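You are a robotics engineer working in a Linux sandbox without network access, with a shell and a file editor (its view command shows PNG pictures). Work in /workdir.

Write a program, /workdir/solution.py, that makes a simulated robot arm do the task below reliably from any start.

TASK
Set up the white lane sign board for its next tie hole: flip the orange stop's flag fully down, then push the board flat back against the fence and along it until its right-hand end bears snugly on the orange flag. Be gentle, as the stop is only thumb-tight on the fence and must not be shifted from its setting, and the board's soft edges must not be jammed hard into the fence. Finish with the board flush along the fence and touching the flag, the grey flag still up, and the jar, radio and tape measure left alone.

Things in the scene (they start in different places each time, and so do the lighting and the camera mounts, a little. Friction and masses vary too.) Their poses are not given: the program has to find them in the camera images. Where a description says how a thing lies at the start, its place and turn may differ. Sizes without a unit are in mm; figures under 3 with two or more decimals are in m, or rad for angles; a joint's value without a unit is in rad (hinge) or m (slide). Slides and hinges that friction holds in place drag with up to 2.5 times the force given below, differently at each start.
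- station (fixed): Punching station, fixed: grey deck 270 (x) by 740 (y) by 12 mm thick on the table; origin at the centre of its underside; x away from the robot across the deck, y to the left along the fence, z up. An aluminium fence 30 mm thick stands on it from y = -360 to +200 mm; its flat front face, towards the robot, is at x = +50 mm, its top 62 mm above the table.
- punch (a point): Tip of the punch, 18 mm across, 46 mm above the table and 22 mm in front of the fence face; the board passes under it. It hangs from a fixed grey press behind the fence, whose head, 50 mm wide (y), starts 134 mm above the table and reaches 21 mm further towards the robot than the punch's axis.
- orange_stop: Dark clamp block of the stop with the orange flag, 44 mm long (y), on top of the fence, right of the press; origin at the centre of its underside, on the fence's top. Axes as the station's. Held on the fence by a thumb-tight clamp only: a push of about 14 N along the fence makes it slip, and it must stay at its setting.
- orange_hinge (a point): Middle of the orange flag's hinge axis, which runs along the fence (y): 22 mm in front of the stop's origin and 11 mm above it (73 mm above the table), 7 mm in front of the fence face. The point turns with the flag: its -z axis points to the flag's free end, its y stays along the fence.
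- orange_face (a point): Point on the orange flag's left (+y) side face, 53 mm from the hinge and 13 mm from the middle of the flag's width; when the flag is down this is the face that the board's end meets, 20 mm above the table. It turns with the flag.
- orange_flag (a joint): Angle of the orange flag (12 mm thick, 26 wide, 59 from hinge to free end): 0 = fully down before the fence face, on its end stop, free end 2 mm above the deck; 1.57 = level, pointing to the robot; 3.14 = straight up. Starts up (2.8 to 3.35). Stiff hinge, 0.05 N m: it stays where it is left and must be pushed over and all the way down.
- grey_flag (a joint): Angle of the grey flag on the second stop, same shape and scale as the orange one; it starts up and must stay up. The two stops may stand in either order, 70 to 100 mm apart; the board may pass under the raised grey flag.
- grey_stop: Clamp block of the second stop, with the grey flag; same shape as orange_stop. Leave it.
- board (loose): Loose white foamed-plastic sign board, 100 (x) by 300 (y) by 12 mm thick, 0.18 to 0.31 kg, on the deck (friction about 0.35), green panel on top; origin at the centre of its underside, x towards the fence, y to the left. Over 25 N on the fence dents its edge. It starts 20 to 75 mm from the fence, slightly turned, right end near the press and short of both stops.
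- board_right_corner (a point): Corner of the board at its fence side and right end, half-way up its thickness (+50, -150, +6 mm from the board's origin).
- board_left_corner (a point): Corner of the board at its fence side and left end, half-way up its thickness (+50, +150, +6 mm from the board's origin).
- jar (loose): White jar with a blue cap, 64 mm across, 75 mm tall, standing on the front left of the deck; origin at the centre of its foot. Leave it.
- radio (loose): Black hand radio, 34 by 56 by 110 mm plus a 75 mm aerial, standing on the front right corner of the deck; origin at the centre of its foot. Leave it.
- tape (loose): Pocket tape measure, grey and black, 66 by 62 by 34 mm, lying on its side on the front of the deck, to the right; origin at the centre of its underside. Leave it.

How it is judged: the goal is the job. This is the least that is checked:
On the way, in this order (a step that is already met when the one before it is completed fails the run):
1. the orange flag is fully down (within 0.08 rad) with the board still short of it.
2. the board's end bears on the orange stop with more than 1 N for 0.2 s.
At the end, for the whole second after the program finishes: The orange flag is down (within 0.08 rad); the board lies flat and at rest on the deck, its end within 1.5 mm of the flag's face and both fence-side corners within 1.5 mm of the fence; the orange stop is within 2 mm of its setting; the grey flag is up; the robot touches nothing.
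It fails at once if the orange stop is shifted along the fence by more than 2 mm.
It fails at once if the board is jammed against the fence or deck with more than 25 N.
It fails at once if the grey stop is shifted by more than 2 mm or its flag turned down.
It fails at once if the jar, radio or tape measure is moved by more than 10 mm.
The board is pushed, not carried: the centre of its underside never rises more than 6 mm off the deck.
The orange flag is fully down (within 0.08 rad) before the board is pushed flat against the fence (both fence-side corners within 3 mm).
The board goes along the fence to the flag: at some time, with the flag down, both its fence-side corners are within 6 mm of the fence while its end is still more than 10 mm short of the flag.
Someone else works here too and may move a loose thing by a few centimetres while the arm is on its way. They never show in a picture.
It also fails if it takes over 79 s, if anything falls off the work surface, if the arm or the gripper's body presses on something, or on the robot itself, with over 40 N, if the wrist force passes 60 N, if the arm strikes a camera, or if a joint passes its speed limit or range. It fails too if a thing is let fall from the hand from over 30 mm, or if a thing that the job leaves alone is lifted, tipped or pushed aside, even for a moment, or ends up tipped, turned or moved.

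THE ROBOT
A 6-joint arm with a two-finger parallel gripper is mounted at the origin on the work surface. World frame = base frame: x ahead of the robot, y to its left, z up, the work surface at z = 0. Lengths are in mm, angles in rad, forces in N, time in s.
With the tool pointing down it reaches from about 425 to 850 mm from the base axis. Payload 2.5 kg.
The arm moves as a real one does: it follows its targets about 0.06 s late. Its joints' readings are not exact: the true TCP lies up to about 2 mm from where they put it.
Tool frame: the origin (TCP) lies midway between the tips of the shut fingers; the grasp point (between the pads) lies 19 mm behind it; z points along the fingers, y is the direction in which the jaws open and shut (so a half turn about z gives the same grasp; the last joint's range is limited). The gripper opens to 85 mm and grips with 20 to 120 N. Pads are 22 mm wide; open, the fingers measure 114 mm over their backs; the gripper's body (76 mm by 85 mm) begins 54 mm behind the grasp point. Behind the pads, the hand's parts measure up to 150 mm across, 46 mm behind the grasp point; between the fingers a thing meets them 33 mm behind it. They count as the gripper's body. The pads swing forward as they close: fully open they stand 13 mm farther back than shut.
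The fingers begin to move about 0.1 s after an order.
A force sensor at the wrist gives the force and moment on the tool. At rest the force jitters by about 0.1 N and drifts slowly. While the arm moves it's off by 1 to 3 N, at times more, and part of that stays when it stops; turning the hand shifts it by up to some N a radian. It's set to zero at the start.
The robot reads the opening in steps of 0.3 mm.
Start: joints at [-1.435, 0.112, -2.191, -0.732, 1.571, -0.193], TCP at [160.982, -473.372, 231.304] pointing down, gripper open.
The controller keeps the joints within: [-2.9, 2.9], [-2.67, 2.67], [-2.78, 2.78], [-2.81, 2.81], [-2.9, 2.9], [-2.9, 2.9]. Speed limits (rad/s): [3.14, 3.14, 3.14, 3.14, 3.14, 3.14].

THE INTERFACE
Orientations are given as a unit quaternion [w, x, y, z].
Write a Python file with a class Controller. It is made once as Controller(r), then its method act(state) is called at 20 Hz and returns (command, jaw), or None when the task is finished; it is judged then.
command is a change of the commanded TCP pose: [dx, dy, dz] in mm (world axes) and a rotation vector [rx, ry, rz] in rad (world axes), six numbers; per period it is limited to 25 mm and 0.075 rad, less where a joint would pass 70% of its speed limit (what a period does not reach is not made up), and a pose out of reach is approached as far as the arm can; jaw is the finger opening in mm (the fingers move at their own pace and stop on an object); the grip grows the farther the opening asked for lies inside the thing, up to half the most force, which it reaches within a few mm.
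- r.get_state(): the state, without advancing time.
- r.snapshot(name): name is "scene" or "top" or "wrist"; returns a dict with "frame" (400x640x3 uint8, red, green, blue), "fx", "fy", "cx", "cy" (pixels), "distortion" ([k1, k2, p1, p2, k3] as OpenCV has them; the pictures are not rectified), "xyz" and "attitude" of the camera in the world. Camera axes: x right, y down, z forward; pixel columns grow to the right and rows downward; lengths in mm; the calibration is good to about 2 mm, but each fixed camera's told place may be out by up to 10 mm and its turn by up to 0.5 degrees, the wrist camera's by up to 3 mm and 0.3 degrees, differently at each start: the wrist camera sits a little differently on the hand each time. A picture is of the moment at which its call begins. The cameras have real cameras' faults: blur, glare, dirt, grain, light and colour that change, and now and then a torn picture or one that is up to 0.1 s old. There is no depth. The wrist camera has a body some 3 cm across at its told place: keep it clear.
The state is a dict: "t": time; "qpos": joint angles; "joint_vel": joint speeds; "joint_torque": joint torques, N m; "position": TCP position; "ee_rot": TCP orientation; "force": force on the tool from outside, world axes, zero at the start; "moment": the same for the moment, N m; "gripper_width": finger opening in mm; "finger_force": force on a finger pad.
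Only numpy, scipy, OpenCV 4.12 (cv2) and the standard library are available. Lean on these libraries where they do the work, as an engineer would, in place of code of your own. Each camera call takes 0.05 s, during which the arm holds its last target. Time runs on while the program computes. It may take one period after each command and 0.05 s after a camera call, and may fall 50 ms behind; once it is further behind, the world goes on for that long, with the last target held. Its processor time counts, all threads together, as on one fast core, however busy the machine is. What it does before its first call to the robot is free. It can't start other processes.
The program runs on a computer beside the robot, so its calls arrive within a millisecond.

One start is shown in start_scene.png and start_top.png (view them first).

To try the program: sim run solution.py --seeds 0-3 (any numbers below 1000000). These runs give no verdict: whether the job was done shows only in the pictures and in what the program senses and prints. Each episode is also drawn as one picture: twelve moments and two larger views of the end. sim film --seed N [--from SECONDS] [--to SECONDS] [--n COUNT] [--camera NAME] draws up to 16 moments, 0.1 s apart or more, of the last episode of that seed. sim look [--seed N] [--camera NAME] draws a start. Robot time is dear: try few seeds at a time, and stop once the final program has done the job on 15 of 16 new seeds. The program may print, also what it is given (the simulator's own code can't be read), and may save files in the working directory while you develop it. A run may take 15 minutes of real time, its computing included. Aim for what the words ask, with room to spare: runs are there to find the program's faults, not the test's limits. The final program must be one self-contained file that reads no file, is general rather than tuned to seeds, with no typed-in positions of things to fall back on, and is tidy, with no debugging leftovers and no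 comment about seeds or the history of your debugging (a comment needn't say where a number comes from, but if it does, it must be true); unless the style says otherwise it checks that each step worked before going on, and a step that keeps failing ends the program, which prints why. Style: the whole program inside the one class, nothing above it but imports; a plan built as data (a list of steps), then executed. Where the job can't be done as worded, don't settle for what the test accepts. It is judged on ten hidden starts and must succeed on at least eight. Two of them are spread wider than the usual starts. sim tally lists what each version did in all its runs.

View /workdir/start_scene.png

View /workdir/start_top.png

```bash
cd /workdir; ls -la; sim --help; sim run --help; sim look --help; sim film --help; nproc; python3 -c "import matplotlib, PIL"
```

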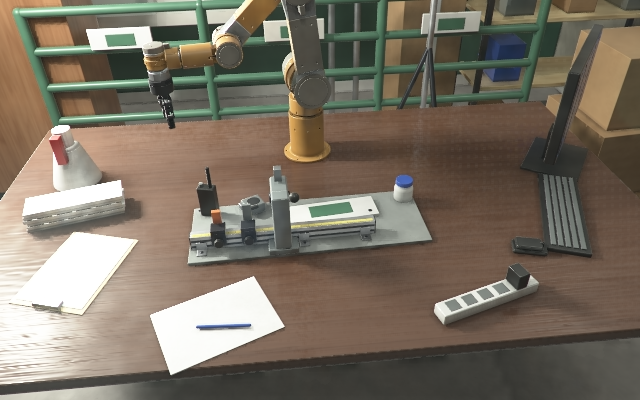

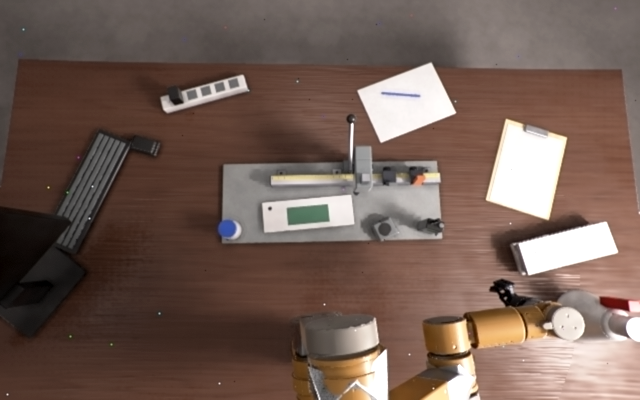

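```text
total 568
drwxr-xr-x  3 agent agent   4096 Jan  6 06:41 .
drwxr-xr-x 23 root  root    4096 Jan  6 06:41 ..
drwxr-xr-x  2 agent agent   4096 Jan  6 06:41 pics
-rw-r--r--  1 agent agent 288249 Jan  1  1970 start_scene.png
-rw-r--r--  1 agent agent 276263 Jan  1  1970 start_top.png
usage: sim [-h] {run,look,film,tally} ...

positional arguments:
  {run,look,film,tally}

options:
  -h, --help            show this help message and exit
usage: sim run [-h] [--seeds SEEDS] [--film] program

positional arguments:
  program

options:
  -h, --help     show this help message and exit
  --seeds SEEDS
  --film
usage: sim look [-h] [--seed SEED] [--camera CAMERA]

options:
  -h, --help       show this help message and exit
  --seed SEED
  --camera CAMERA
usage: sim film [-h] [--seed SEED] [--from START] [--to STOP] [--n N]
                [--camera CAMERA]

options:
  -h, --help       show this help message and exit
  --seed SEED
  --from START
  --to STOP
  --n N
  --camera CAMERA
4
Traceback (most recent call last):
  File "<string>", line 1, in <module>
    import matplotlib, PIL
ModuleNotFoundError: No module named 'matplotlib'
```

```bash
cd /workdir; for s in 0 1 2 3 4 5; do sim look --seed $s --camera top; done; sim look --seed 0 --camera wrist; sim look --seed 0; ls -la pics; python3 -c "import cv2,scipy;print(cv2.__version__,scipy.__version__)"
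```

```text
picture: /workdir/pics/look_1.png
picture: /workdir/pics/look_2.png
picture: /workdir/pics/look_3.png
picture: /workdir/pics/look_4.png
picture: /workdir/pics/look_5.png
picture: /workdir/pics/look_6.png
picture: /workdir/pics/look_7.png
picture: /workdir/pics/look_8.png
total 2556
drwxr-xr-x 2 agent agent   4096 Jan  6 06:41 .
drwxr-xr-x 3 agent agent   4096 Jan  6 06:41 ..
-rw-r--r-- 1 agent agent 267935 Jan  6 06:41 look_1.png
-rw-r--r-- 1 agent agent 273934 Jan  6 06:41 look_2.png
-rw-r--r-- 1 agent agent 367798 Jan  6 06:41 look_3.png
-rw-r--r-- 1 agent agent 282382 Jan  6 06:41 look_4.png
-rw-r--r-- 1 agent agent 265899 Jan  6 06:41 look_5.png
-rw-r--r-- 1 agent agent 261735 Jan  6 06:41 look_6.png
-rw-r--r-- 1 agent agent 381882 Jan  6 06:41 look_7.png
-rw-r--r-- 1 agent agent 498856 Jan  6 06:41 look_8.png
4.12.0 1.16.1
```

```bash
cd /workdir; python3 -c "
import cv2,numpy as np
ims=[cv2.resize(cv2.imread(f'pics/look_{i}.png')[90:290,170:490],None,fx=2.5,fy=2.5,interpolation=cv2.INTER_CUBIC) for i in range(1,7)]
cv2.imwrite('m.png',np.vstack([np.hstack(ims[i:i+2]) for i in (0,2,4)]))"
```

View /workdir/m.png

View /workdir/pics/look_7.png

View /workdir/pics/look_8.png

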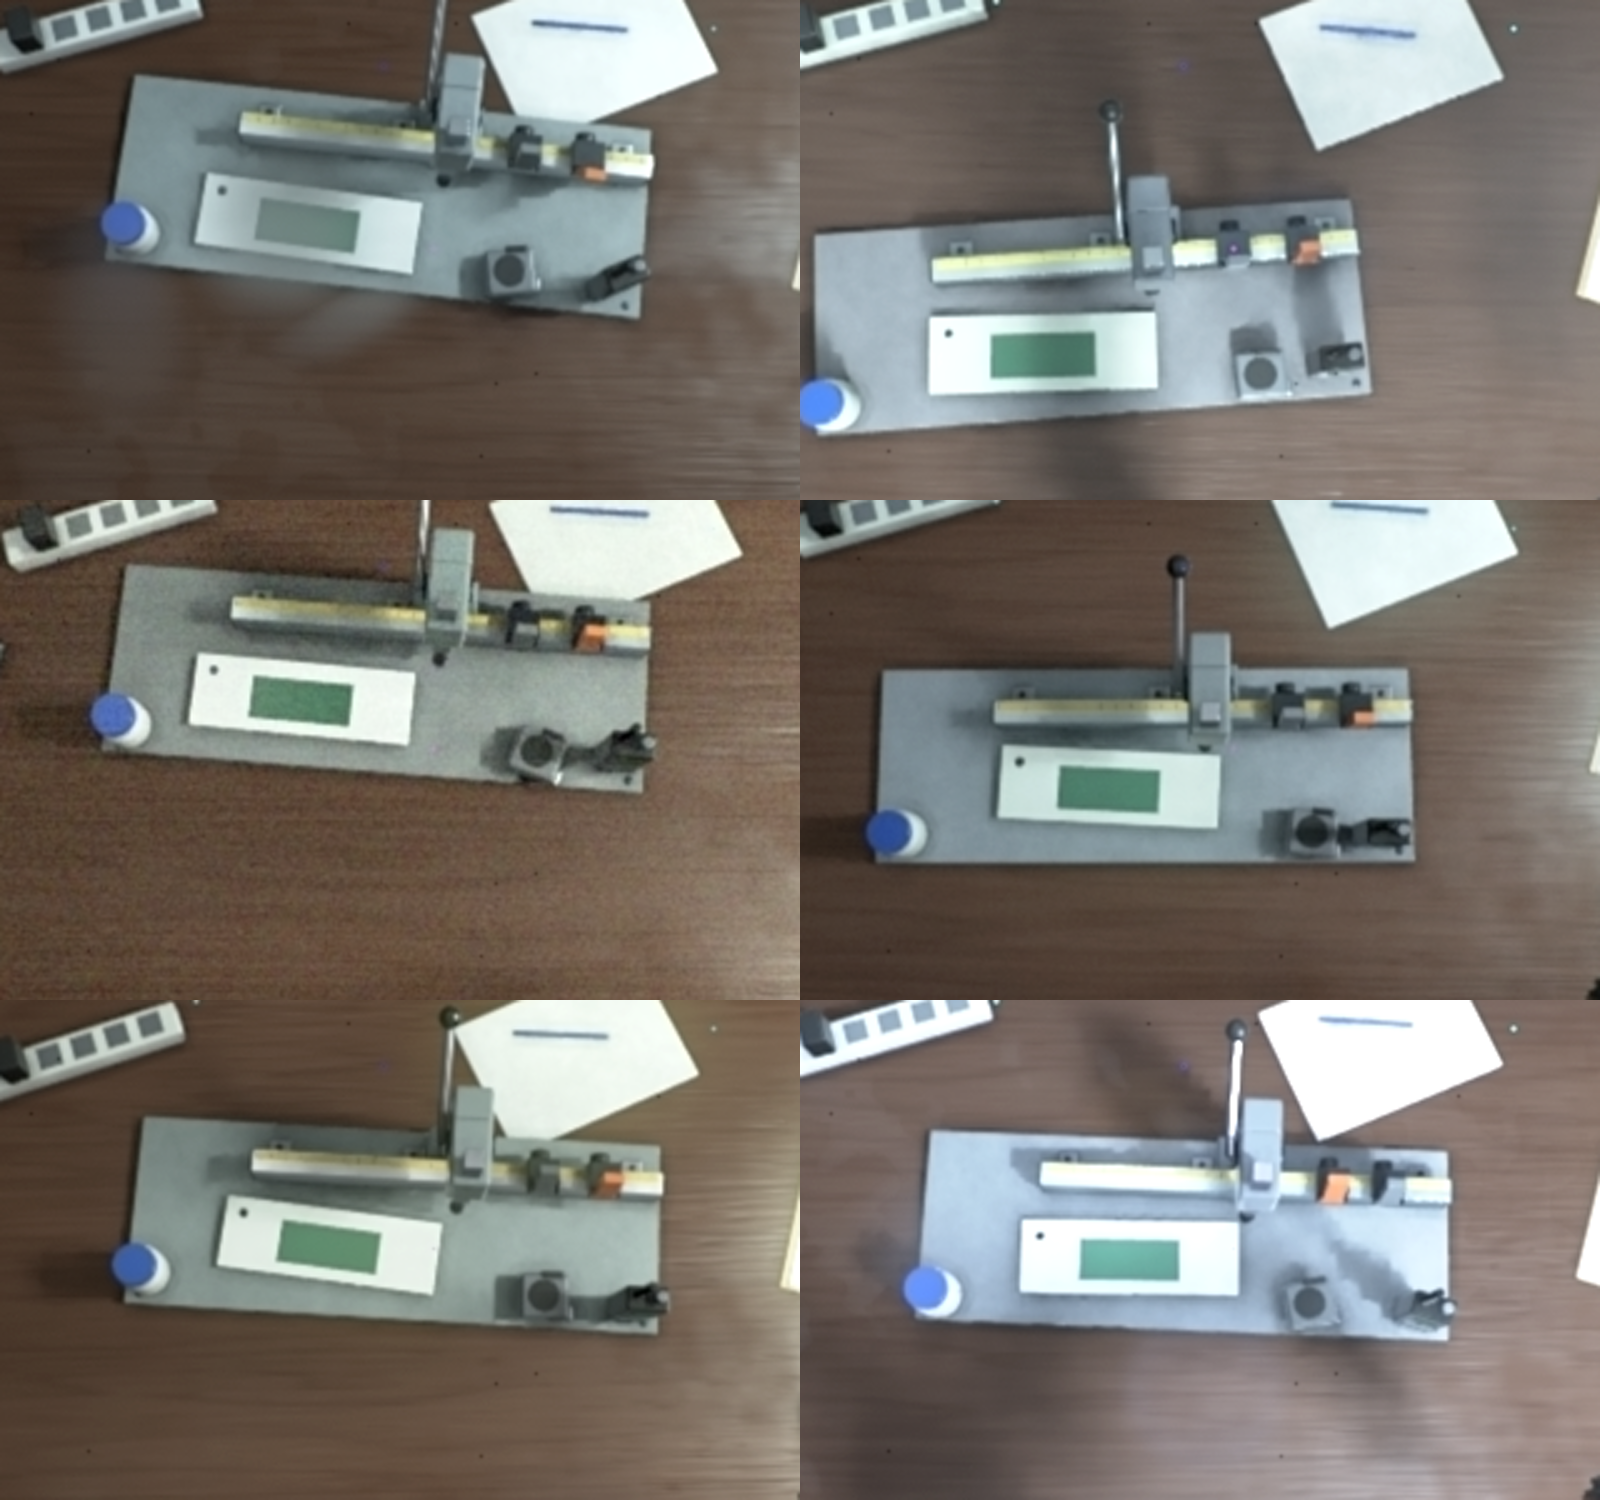

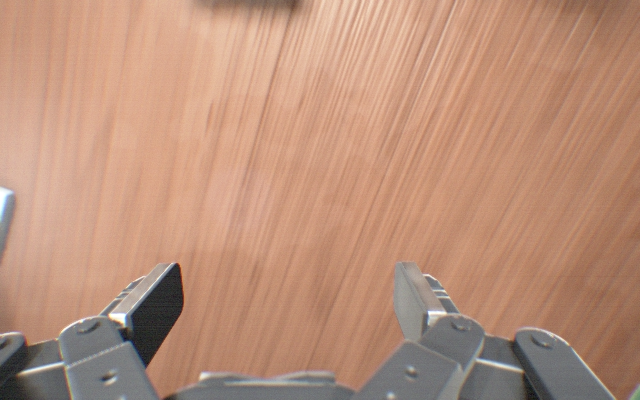

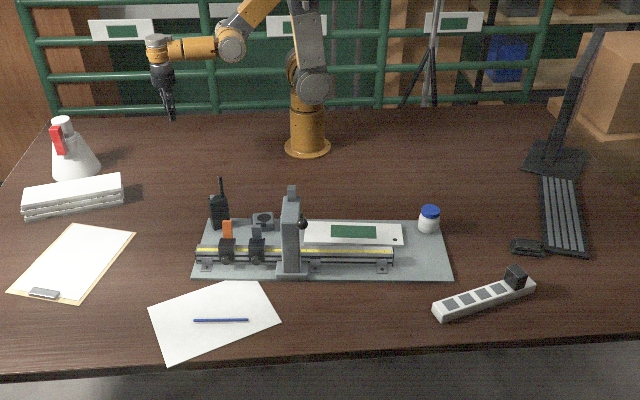

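```bash
cd /workdir; mkdir -p d; cat > e0.py <<'E'
import numpy as np, cv2, pickle
from scipy.spatial.transform import Rotation as R
class Controller:
    def __init__(s,r):
        s.r=r
        st=r.get_state(); print(st)
        Rt=R.from_quat(st['ee_rot'],scalar_first=True); print(Rt.as_matrix().round(3))
        out={}
        for n in ('top','scene','wrist'):
            c=r.snapshot(n); print(n,{k:v for k,v in c.items() if k!='frame'}); out[n]=c
        print(Rt.inv().apply(np.array(c['xyz'])-st['position']), (Rt.inv()*R.from_quat(c['attitude'],scalar_first=True)).as_matrix().round(3))
        pickle.dump(out,open('d/e0.pkl','wb'))
    def act(s,st): return None
E
sim run e0.py --seeds 0
```

```text
seed 0: ran (1.45 s)
  peaks (forces smoothed over 0.04 s; joint_speed as a share of its limit): {'wrist_N': 0.04, 'joint_speed': 0.0}
  printed:
    {'t': 0.0, 'qpos': array([-1.43550437,  0.11647339, -2.1910753 , -0.72717028,  1.57080392,
           -0.19250509]), 'joint_vel': array([ 1.14343392e-03, -8.15010437e-04, -2.20031706e-03, -1.46930341e-03,
           -2.34862266e-03, -5.68149777e-05]), 'joint_torque': array([ 6.15575555e-03, -2.58862528e+01,  2.21917684e+01, -5.81539800e+00,
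           -2.95756111e-03,  2.59589584e-03]), 'position': array([ 160.77721132, -471.87459931,  227.80962969]), 'ee_rot': array([-0.00348588,  0.81299686, -0.58224836, -0.00328672]), 'force': array([0., 0., 0.]), 'moment': array([-3.23651807e-05, -4.55388432e-04,  2.75469198e-04]), 'finger_force': 0.0, 'gripper_width': 85.544}
    [[ 0.322 -0.947 -0.001]
     [-0.947 -0.322  0.009]
     [-0.009 -0.002 -1.   ]]
    top {'fx': 366.47777777777776, 'fy': 366.47777777777776, 'cx': 319.5, 'cy': 199.5, 'distortion': array([-0.05,  0.06,  0.  ,  0.  ,  0.  ]), 'xyz': array([ 296.28358689,   10.60894447, 1257.9855688 ]), 'attitude': array([-0.05621192,  0.70773983, -0.70201804,  0.05581412])}
    scene {'fx': 513.8888888888889, 'fy': 513.8888888888889, 'cx': 319.5, 'cy': 199.5, 'distortion': array([0., 0., 0., 0., 0.]), 'xyz': array([1762.83462013, -108.86065085, 1047.92381126]), 'attitude': array([-0.33634944,  0.65553497,  0.60446708, -0.30292326])}
    wrist {'fx': 351.7777777777778, 'fy': 351.7777777777778, 'cx': 317.05555555555554, 'cy': 199.61111111111111, 'distortion': array([0.043, 0.   , 0.   , 0.   , 0.   ]), 'xyz': array([ 170.97199187, -544.5316683 ,  370.40994534]), 'attitude': array([-0.02273774, -0.16179564,  0.97623312,  0.14238701])}
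    [  70.72641155   13.47746097 -143.29677596] [[ 0.    -0.961 -0.276]
     [ 1.     0.     0.   ]
     [-0.    -0.276  0.961]]
1 run
```

```bash
cd /workdir; cat > u.py <<'E'
import numpy as np, cv2, pickle
from scipy.spatial.transform import Rotation as R
def proj(c,P):
    p=R.from_quat(c['attitude'],scalar_first=True).inv().apply(np.reshape(P,(-1,3))-c['xyz'])
    x=p[:,:2]/p[:,2:]; r2=(x**2).sum(1,keepdims=True); k=c['distortion']
    x=x*(1+k[0]*r2+k[1]*r2**2+k[4]*r2**3)
    return (x*[c['fx'],c['fy']]+[c['cx'],c['cy']]).reshape(np.shape(P)[:-1]+(2,))
def ortho(c,z,x0,x1,y0,y1,res,pose=(0,0,0),grid=50):
    X,Y=np.meshgrid(np.arange(x1,x0,-res),np.arange(y1,y0,-res),indexing='ij')
    co,si=np.cos(pose[2]),np.sin(pose[2])
    uv=proj(c,np.dstack([pose[0]+co*X-si*Y,pose[1]+si*X+co*Y,X*0+z])).astype('f4')
    im=cv2.remap(c['frame'],uv[...,0],uv[...,1],cv2.INTER_CUBIC)[...,::-1].copy()
    if grid:
        for x in range(-1000,1200,grid):
            r=int(round((x1-x)/res)); cv2.line(im,(0,r),(14,r),(0,255,255)); cv2.putText(im,str(x),(16,r+4),0,.4,(0,255,255))
            q=int(round((y1-x)/res)); cv2.line(im,(q,0),(q,14),(0,255,255)); cv2.putText(im,str(x),(q-12,26),0,.4,(0,255,255))
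            for y in range(-1000,1200,grid): cv2.circle(im,(int(round((y1-y)/res)),r),1,(0,0,255),-1)
    return im
E
python3 -c "
from u import *
d=pickle.load(open('d/e0.pkl','rb'))
cv2.imwrite('m.png',np.vstack([ortho(d['top'],12,300,850,-500,500,.7),ortho(d['scene'],12,300,850,-500,500,.7)]))"
```

View /workdir/m.png

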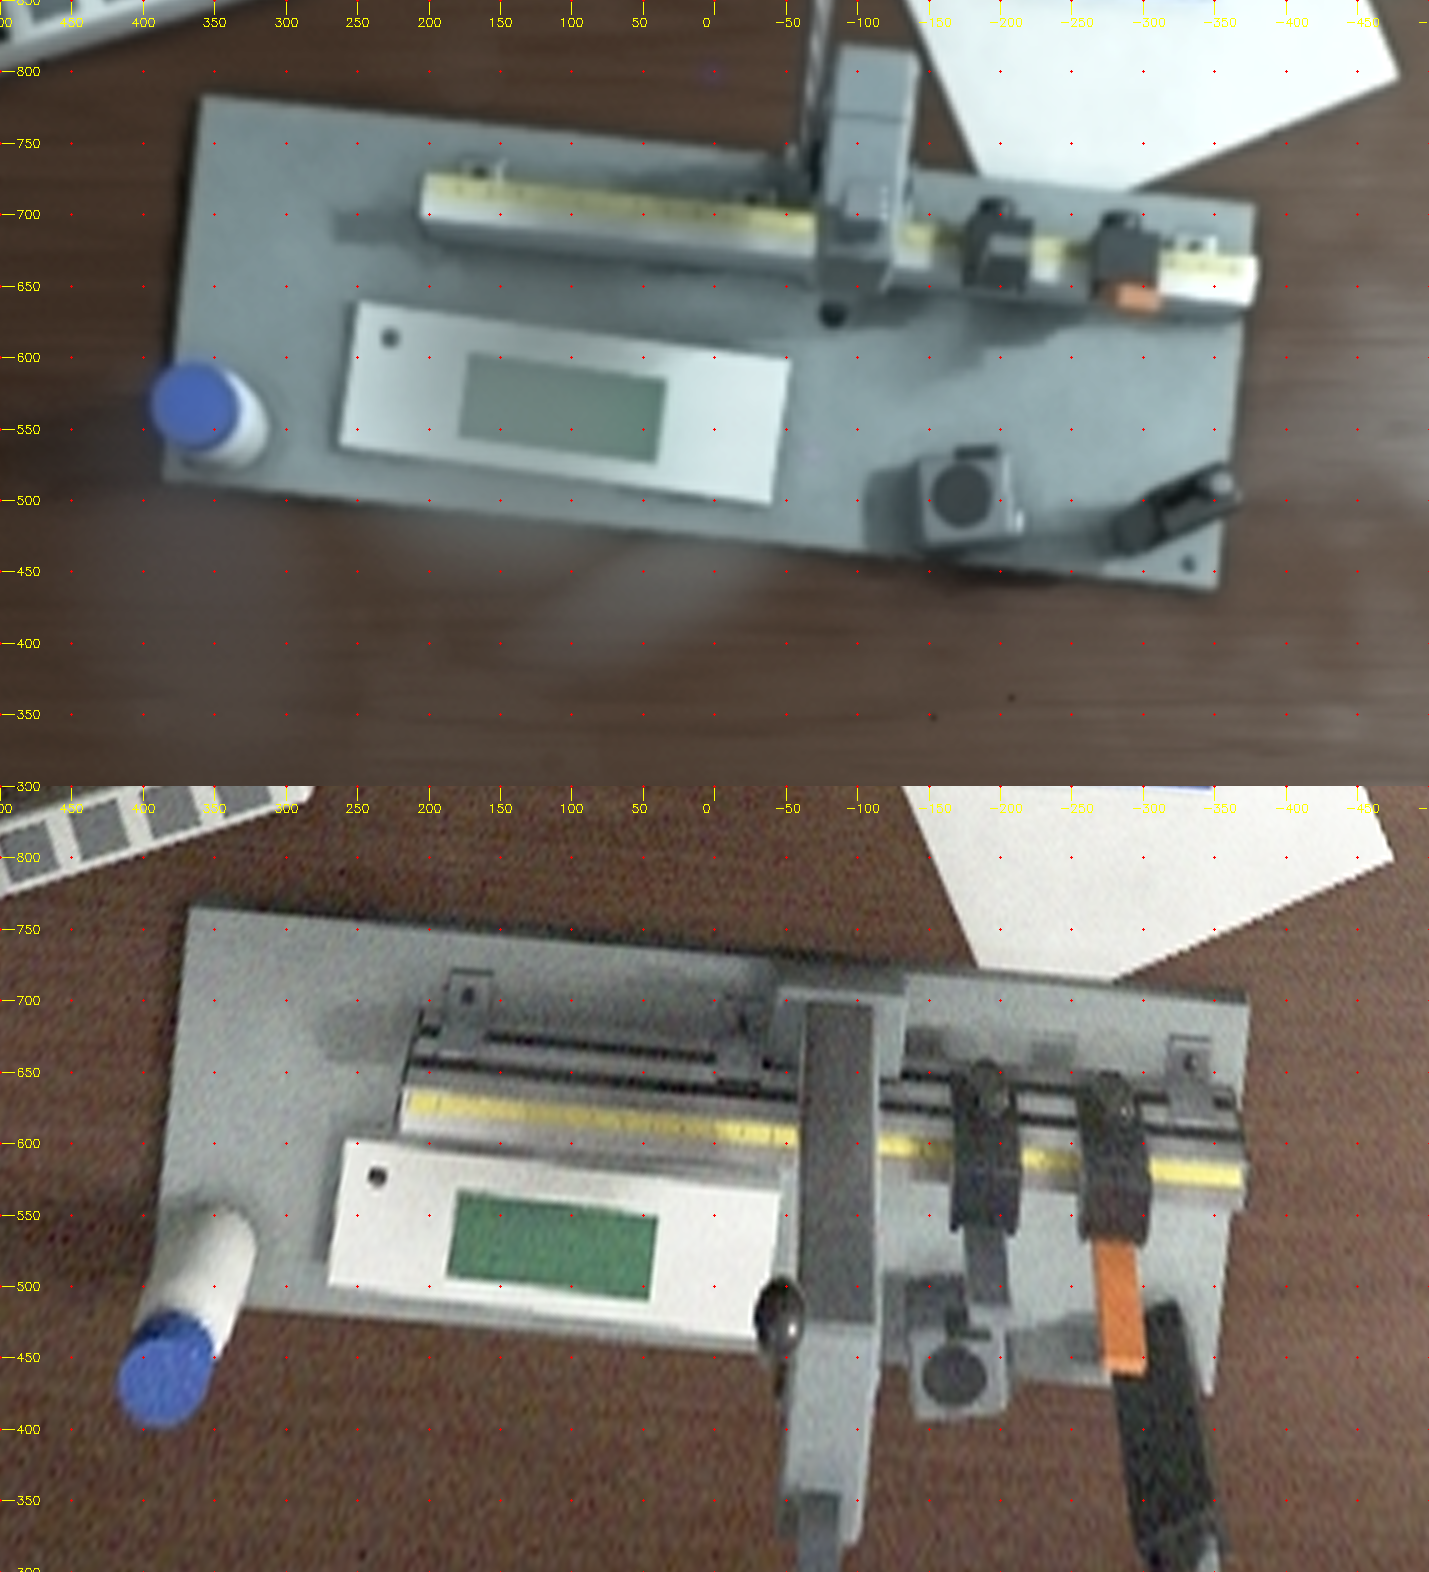

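```bash
cd /workdir; cat > e1.py <<'E'
import numpy as np, cv2, pickle, time, os
from scipy.spatial.transform import Rotation as R
def proj(c,P):
    p=R.from_quat(c['attitude'],scalar_first=True).inv().apply(np.reshape(P,(-1,3))-c['xyz'])
    x=p[:,:2]/p[:,2:]; r2=(x**2).sum(1,keepdims=True); k=c['distortion']
    x=x*(1+k[0]*r2+k[1]*r2**2+k[4]*r2**3)
    return (x*[c['fx'],c['fy']]+[c['cx'],c['cy']]).reshape(np.shape(P)[:-1]+(2,))
def ortho(c,z,xs,ys,pose):
    X,Y=np.meshgrid(xs,ys,indexing='ij'); co,si=np.cos(pose[2]),np.sin(pose[2])
    uv=proj(c,np.dstack([pose[0]+co*X-si*Y,pose[1]+si*X+co*Y,X*0+z])).astype('f4')
    return cv2.remap(c['frame'],uv[...,0],uv[...,1],cv2.INTER_LINEAR).astype('f4')
def station(c):
    best=(-1e9,)
    xs=np.arange(300,900,3.);ys=np.arange(-570,570,3.)
    for a in np.radians(np.arange(-15,15.1,1)):
        im=cv2.GaussianBlur(np.log(ortho(c,12,xs,ys,(0,0,a))[...,2]+10),(0,0),.8)
        gx=np.clip(np.gradient(im,axis=0),-.1,.1);gy=np.clip(np.gradient(im,axis=1),-.1,.1)
        gx=cv2.boxFilter(gx,-1,(247,1),normalize=False);gy=cv2.boxFilter(gy,-1,(1,91),normalize=False)
        s=gx[:-90,123:-123]-gx[90:,123:-123]+gy[45:-45,:-246]-gy[45:-45,246:]
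        i,j=np.unravel_index(s.argmax(),s.shape)
        if s[i,j]>best[0]: best=(s[i,j],xs[i+45],ys[j+123],a)
    p=R.from_euler('z',best[3]).apply([best[1],best[2],0]); return np.array([p[0],p[1],best[3]]),best[0]
class Controller:
    def __init__(s,r):
        s.r=r; s.st=r.get_state(); s.p=s.st['position'].copy(); s.R=R.from_quat(s.st['ee_rot'],scalar_first=True); s.jaw=85; s.g=s.run()
    def act(s,st):
        s.st=st; return next(s.g,None)
    def go(s,p,yaw,tilt=0,v=300):
        Z=R.from_euler('z',s.S[2]); p=Z.apply(p)+[s.S[0],s.S[1],0]
        Q=Z*R.from_euler('y',-tilt,degrees=True)*R.from_euler('z',yaw,degrees=True)*R.from_euler('x',np.pi)
        d=p-s.p; w=(Q*s.R.inv()).as_rotvec(); n=int(max(np.linalg.norm(d)/v,np.linalg.norm(w)/.8,.3)*20*1.5)
        u=np.linspace(0,1,n+1); u=np.diff(3*u**2-2*u**3)
        for k in u: yield np.r_[d*k,w*k],s.jaw
        s.p=p;s.R=Q
        for k in range(6): yield np.zeros(6),s.jaw
        print(round(s.st['t'],2),'err',(s.st['position']-p).round(2),(R.from_quat(s.st['ee_rot'],scalar_first=True)*Q.inv()).as_rotvec().round(4),s.st['force'].round(2),s.st['qpos'].round(2))
    def run(s):
        o={}; c=o['top']=s.r.snapshot('top'); o['scene']=s.r.snapshot('scene')
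        s.S,sc=station(c); print(s.S,sc); o['S']=s.S
        xs=np.arange(0,80,2.);ys=np.arange(-380,-130,2.); im=ortho(c,120,xs,ys,s.S); f=cv2.GaussianBlur(im[...,0]-im[...,2]-abs(im[...,1]-im[...,2]),(0,0),2)
        fy=ys[f.max(0).argmax()]; print('flag',fy); o['fy']=fy
        yield from s.go([-200,-400,330],-60)
        yield from s.go([-40,50,310],0); o['A']=s.r.snapshot('wrist')
        s.jaw=0
        yield from s.go([30,fy,310],-90); o['B']=s.r.snapshot('wrist')
        yield from s.go([50,fy,190],-90); o['C']=s.r.snapshot('wrist'); o['Cs']=s.r.snapshot('scene')
        yield from s.go([30,fy,310],-90)
        s.jaw=85
        yield from s.go([-60,90,310],0)
        yield from s.go([-60,90,180],0); o['D']=s.r.snapshot('wrist')
        pickle.dump(o,open('d/e1_%d.pkl'%int(s.S[0]*10),'wb'))
E
sim run e1.py --seeds 0,5,2 || sim run e1.py --seeds 4-5; ls d
```

```text
seed 0: ran (15.05 s, 0.1 s of it while the program computed)
  peaks (forces smoothed over 0.04 s; joint_speed as a share of its limit): {'wrist_N': 2.7, 'joint_speed': 0.35}
  printed:
    [ 6.09579147e+02  2.29419635e+00 -1.04719755e-01] 55.14147
    flag -270.0
    1.75 err [ 0.21 -1.12  3.24] [-0.0087 -0.0017  0.0004] [ 0.08  0.28 -0.48] [-0.98  0.02 -1.9  -0.36  1.57  0.18]
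    4.4 err [ 0.12 -1.44  3.37] [-0.003  -0.009   0.0002] [-0.75 -0.08 -0.07] [-0.07  0.18 -1.79 -0.41  1.57  0.03]
    7.65 err [ 0.24 -1.42  3.3 ] [-0.0088  0.0029 -0.    ] [ 0.32  0.06 -0.07] [-0.56  0.43 -1.45 -0.31  1.56  1.12]
    8.6 err [ 0.4  -1.91  3.89] [-0.0096  0.0021 -0.0004] [ 0.29 -0.14 -0.1 ] [-0.54  0.63 -1.56 -0.62  1.56  1.13]
    9.6 err [ 0.13 -1.05  3.54] [-0.0092  0.0029  0.0001] [ 0.42 -0.19  0.21] [-0.56  0.43 -1.45 -0.31  1.56  1.12]
    12.8 err [-0.14 -1.54  3.09] [-0.003  -0.0083  0.0001] [-0.44  0.04 -0.02] [ 0.    0.15 -1.83 -0.42  1.57  0.11]
    13.7 err [ 1.14 -1.53  4.34] [-0.0028 -0.0115  0.    ] [-0.42 -0.26  0.17] [ 0.    0.38 -2.04 -0.87  1.57  0.11]
seed 5: ran (14.81 s, 0.11 s of it while the program computed)
  peaks (forces smoothed over 0.04 s; joint_speed as a share of its limit): {'wrist_N': 2.54, 'joint_speed': 0.41}
  printed:
    [ 5.45879757e+02 -1.65918777e+01 -5.23598776e-02] 61.549328
    flag -186.0
    1.51 err [ 0.24 -1.2   3.34] [-0.0085 -0.0023  0.0004] [-0.   -0.25 -0.21] [-1.08 -0.   -1.92 -0.36  1.57  0.02]
    4.16 err [ 0.03 -1.33  3.52] [-0.0024 -0.0093  0.0003] [-0.21 -0.35 -0.06] [-0.12 -0.01 -2.   -0.43  1.57 -0.07]
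    7.41 err [ 0.26 -1.51  3.31] [-0.009   0.0024 -0.0001] [ 0.11 -0.17 -0.03] [-0.5   0.25 -1.7  -0.38  1.56  1.12]
    8.36 err [ 0.57 -1.96  4.06] [-0.0098  0.0013 -0.0004] [ 0.41 -0.01  0.29] [-0.49  0.48 -1.83 -0.74  1.56  1.13]
    9.36 err [ 0.04 -1.04  3.4 ] [-0.0092  0.0024  0.0001] [0.41 0.09 0.19] [-0.5   0.25 -1.7  -0.38  1.56  1.12]
    12.56 err [ 0.19 -1.54  3.57] [-0.0026 -0.0094  0.0001] [-0.14 -0.35 -0.09] [-0.04 -0.05 -2.04 -0.43  1.57  0.01]
    13.46 err [ 0.73 -1.55  4.24] [-0.0024 -0.0112  0.    ] [ 0.08 -0.48  0.19] [-0.04  0.23 -2.28 -0.95  1.57  0.01]
seed 2: ran (15.22 s, 0.07 s of it while the program computed)
  peaks (forces smoothed over 0.04 s; joint_speed as a share of its limit): {'wrist_N': 2.53, 'joint_speed': 0.31}
  printed:
    [ 6.26742392e+02  3.85223907e+01 -8.72664626e-02] 47.907654
    flag -276.0
    1.88 err [ 0.19 -1.09  3.3 ] [-0.0088 -0.0019  0.0005] [-0.14 -0.19 -0.26] [-0.9   0.   -1.92 -0.36  1.57  0.23]
    4.53 err [ 0.17 -1.49  3.36] [-0.0029 -0.0091  0.0001] [0.18 0.19 0.27] [-0.01  0.23 -1.72 -0.4   1.57  0.08]
    7.78 err [ 0.22 -1.4   3.43] [-0.0089  0.0026 -0.    ] [-0.05  0.18 -0.12] [-0.5   0.45 -1.41 -0.29  1.56  1.16]
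    8.72 err [ 0.41 -1.89  3.85] [-0.0096  0.002  -0.0004] [ 0.23 -0.26 -0.33] [-0.49  0.65 -1.52 -0.6   1.56  1.17]
    9.72 err [ 0.12 -1.06  3.56] [-0.0092  0.0027  0.0001] [ 0.13 -0.2   0.14] [-0.5   0.45 -1.41 -0.29  1.56  1.16]
    12.93 err [ 0.24 -1.55  3.55] [-0.0028 -0.0095  0.0001] [-0.14 -0.09  0.11] [ 0.06  0.21 -1.75 -0.4   1.57  0.15]
    13.88 err [ 1.02 -1.47  4.18] [-0.0025 -0.0111  0.    ] [ 0.17 -0.01  0.12] [ 0.06  0.43 -1.96 -0.83  1.57  0.15]
seed 0 drawn, picture: /workdir/pics/film_4_0.png
seed 2 drawn, picture: /workdir/pics/film_4_2.png
seed 5 drawn, picture: /workdir/pics/film_4_5.png
3 run
e0.pkl
e1_5458.pkl
e1_6095.pkl
e1_6267.pkl
```

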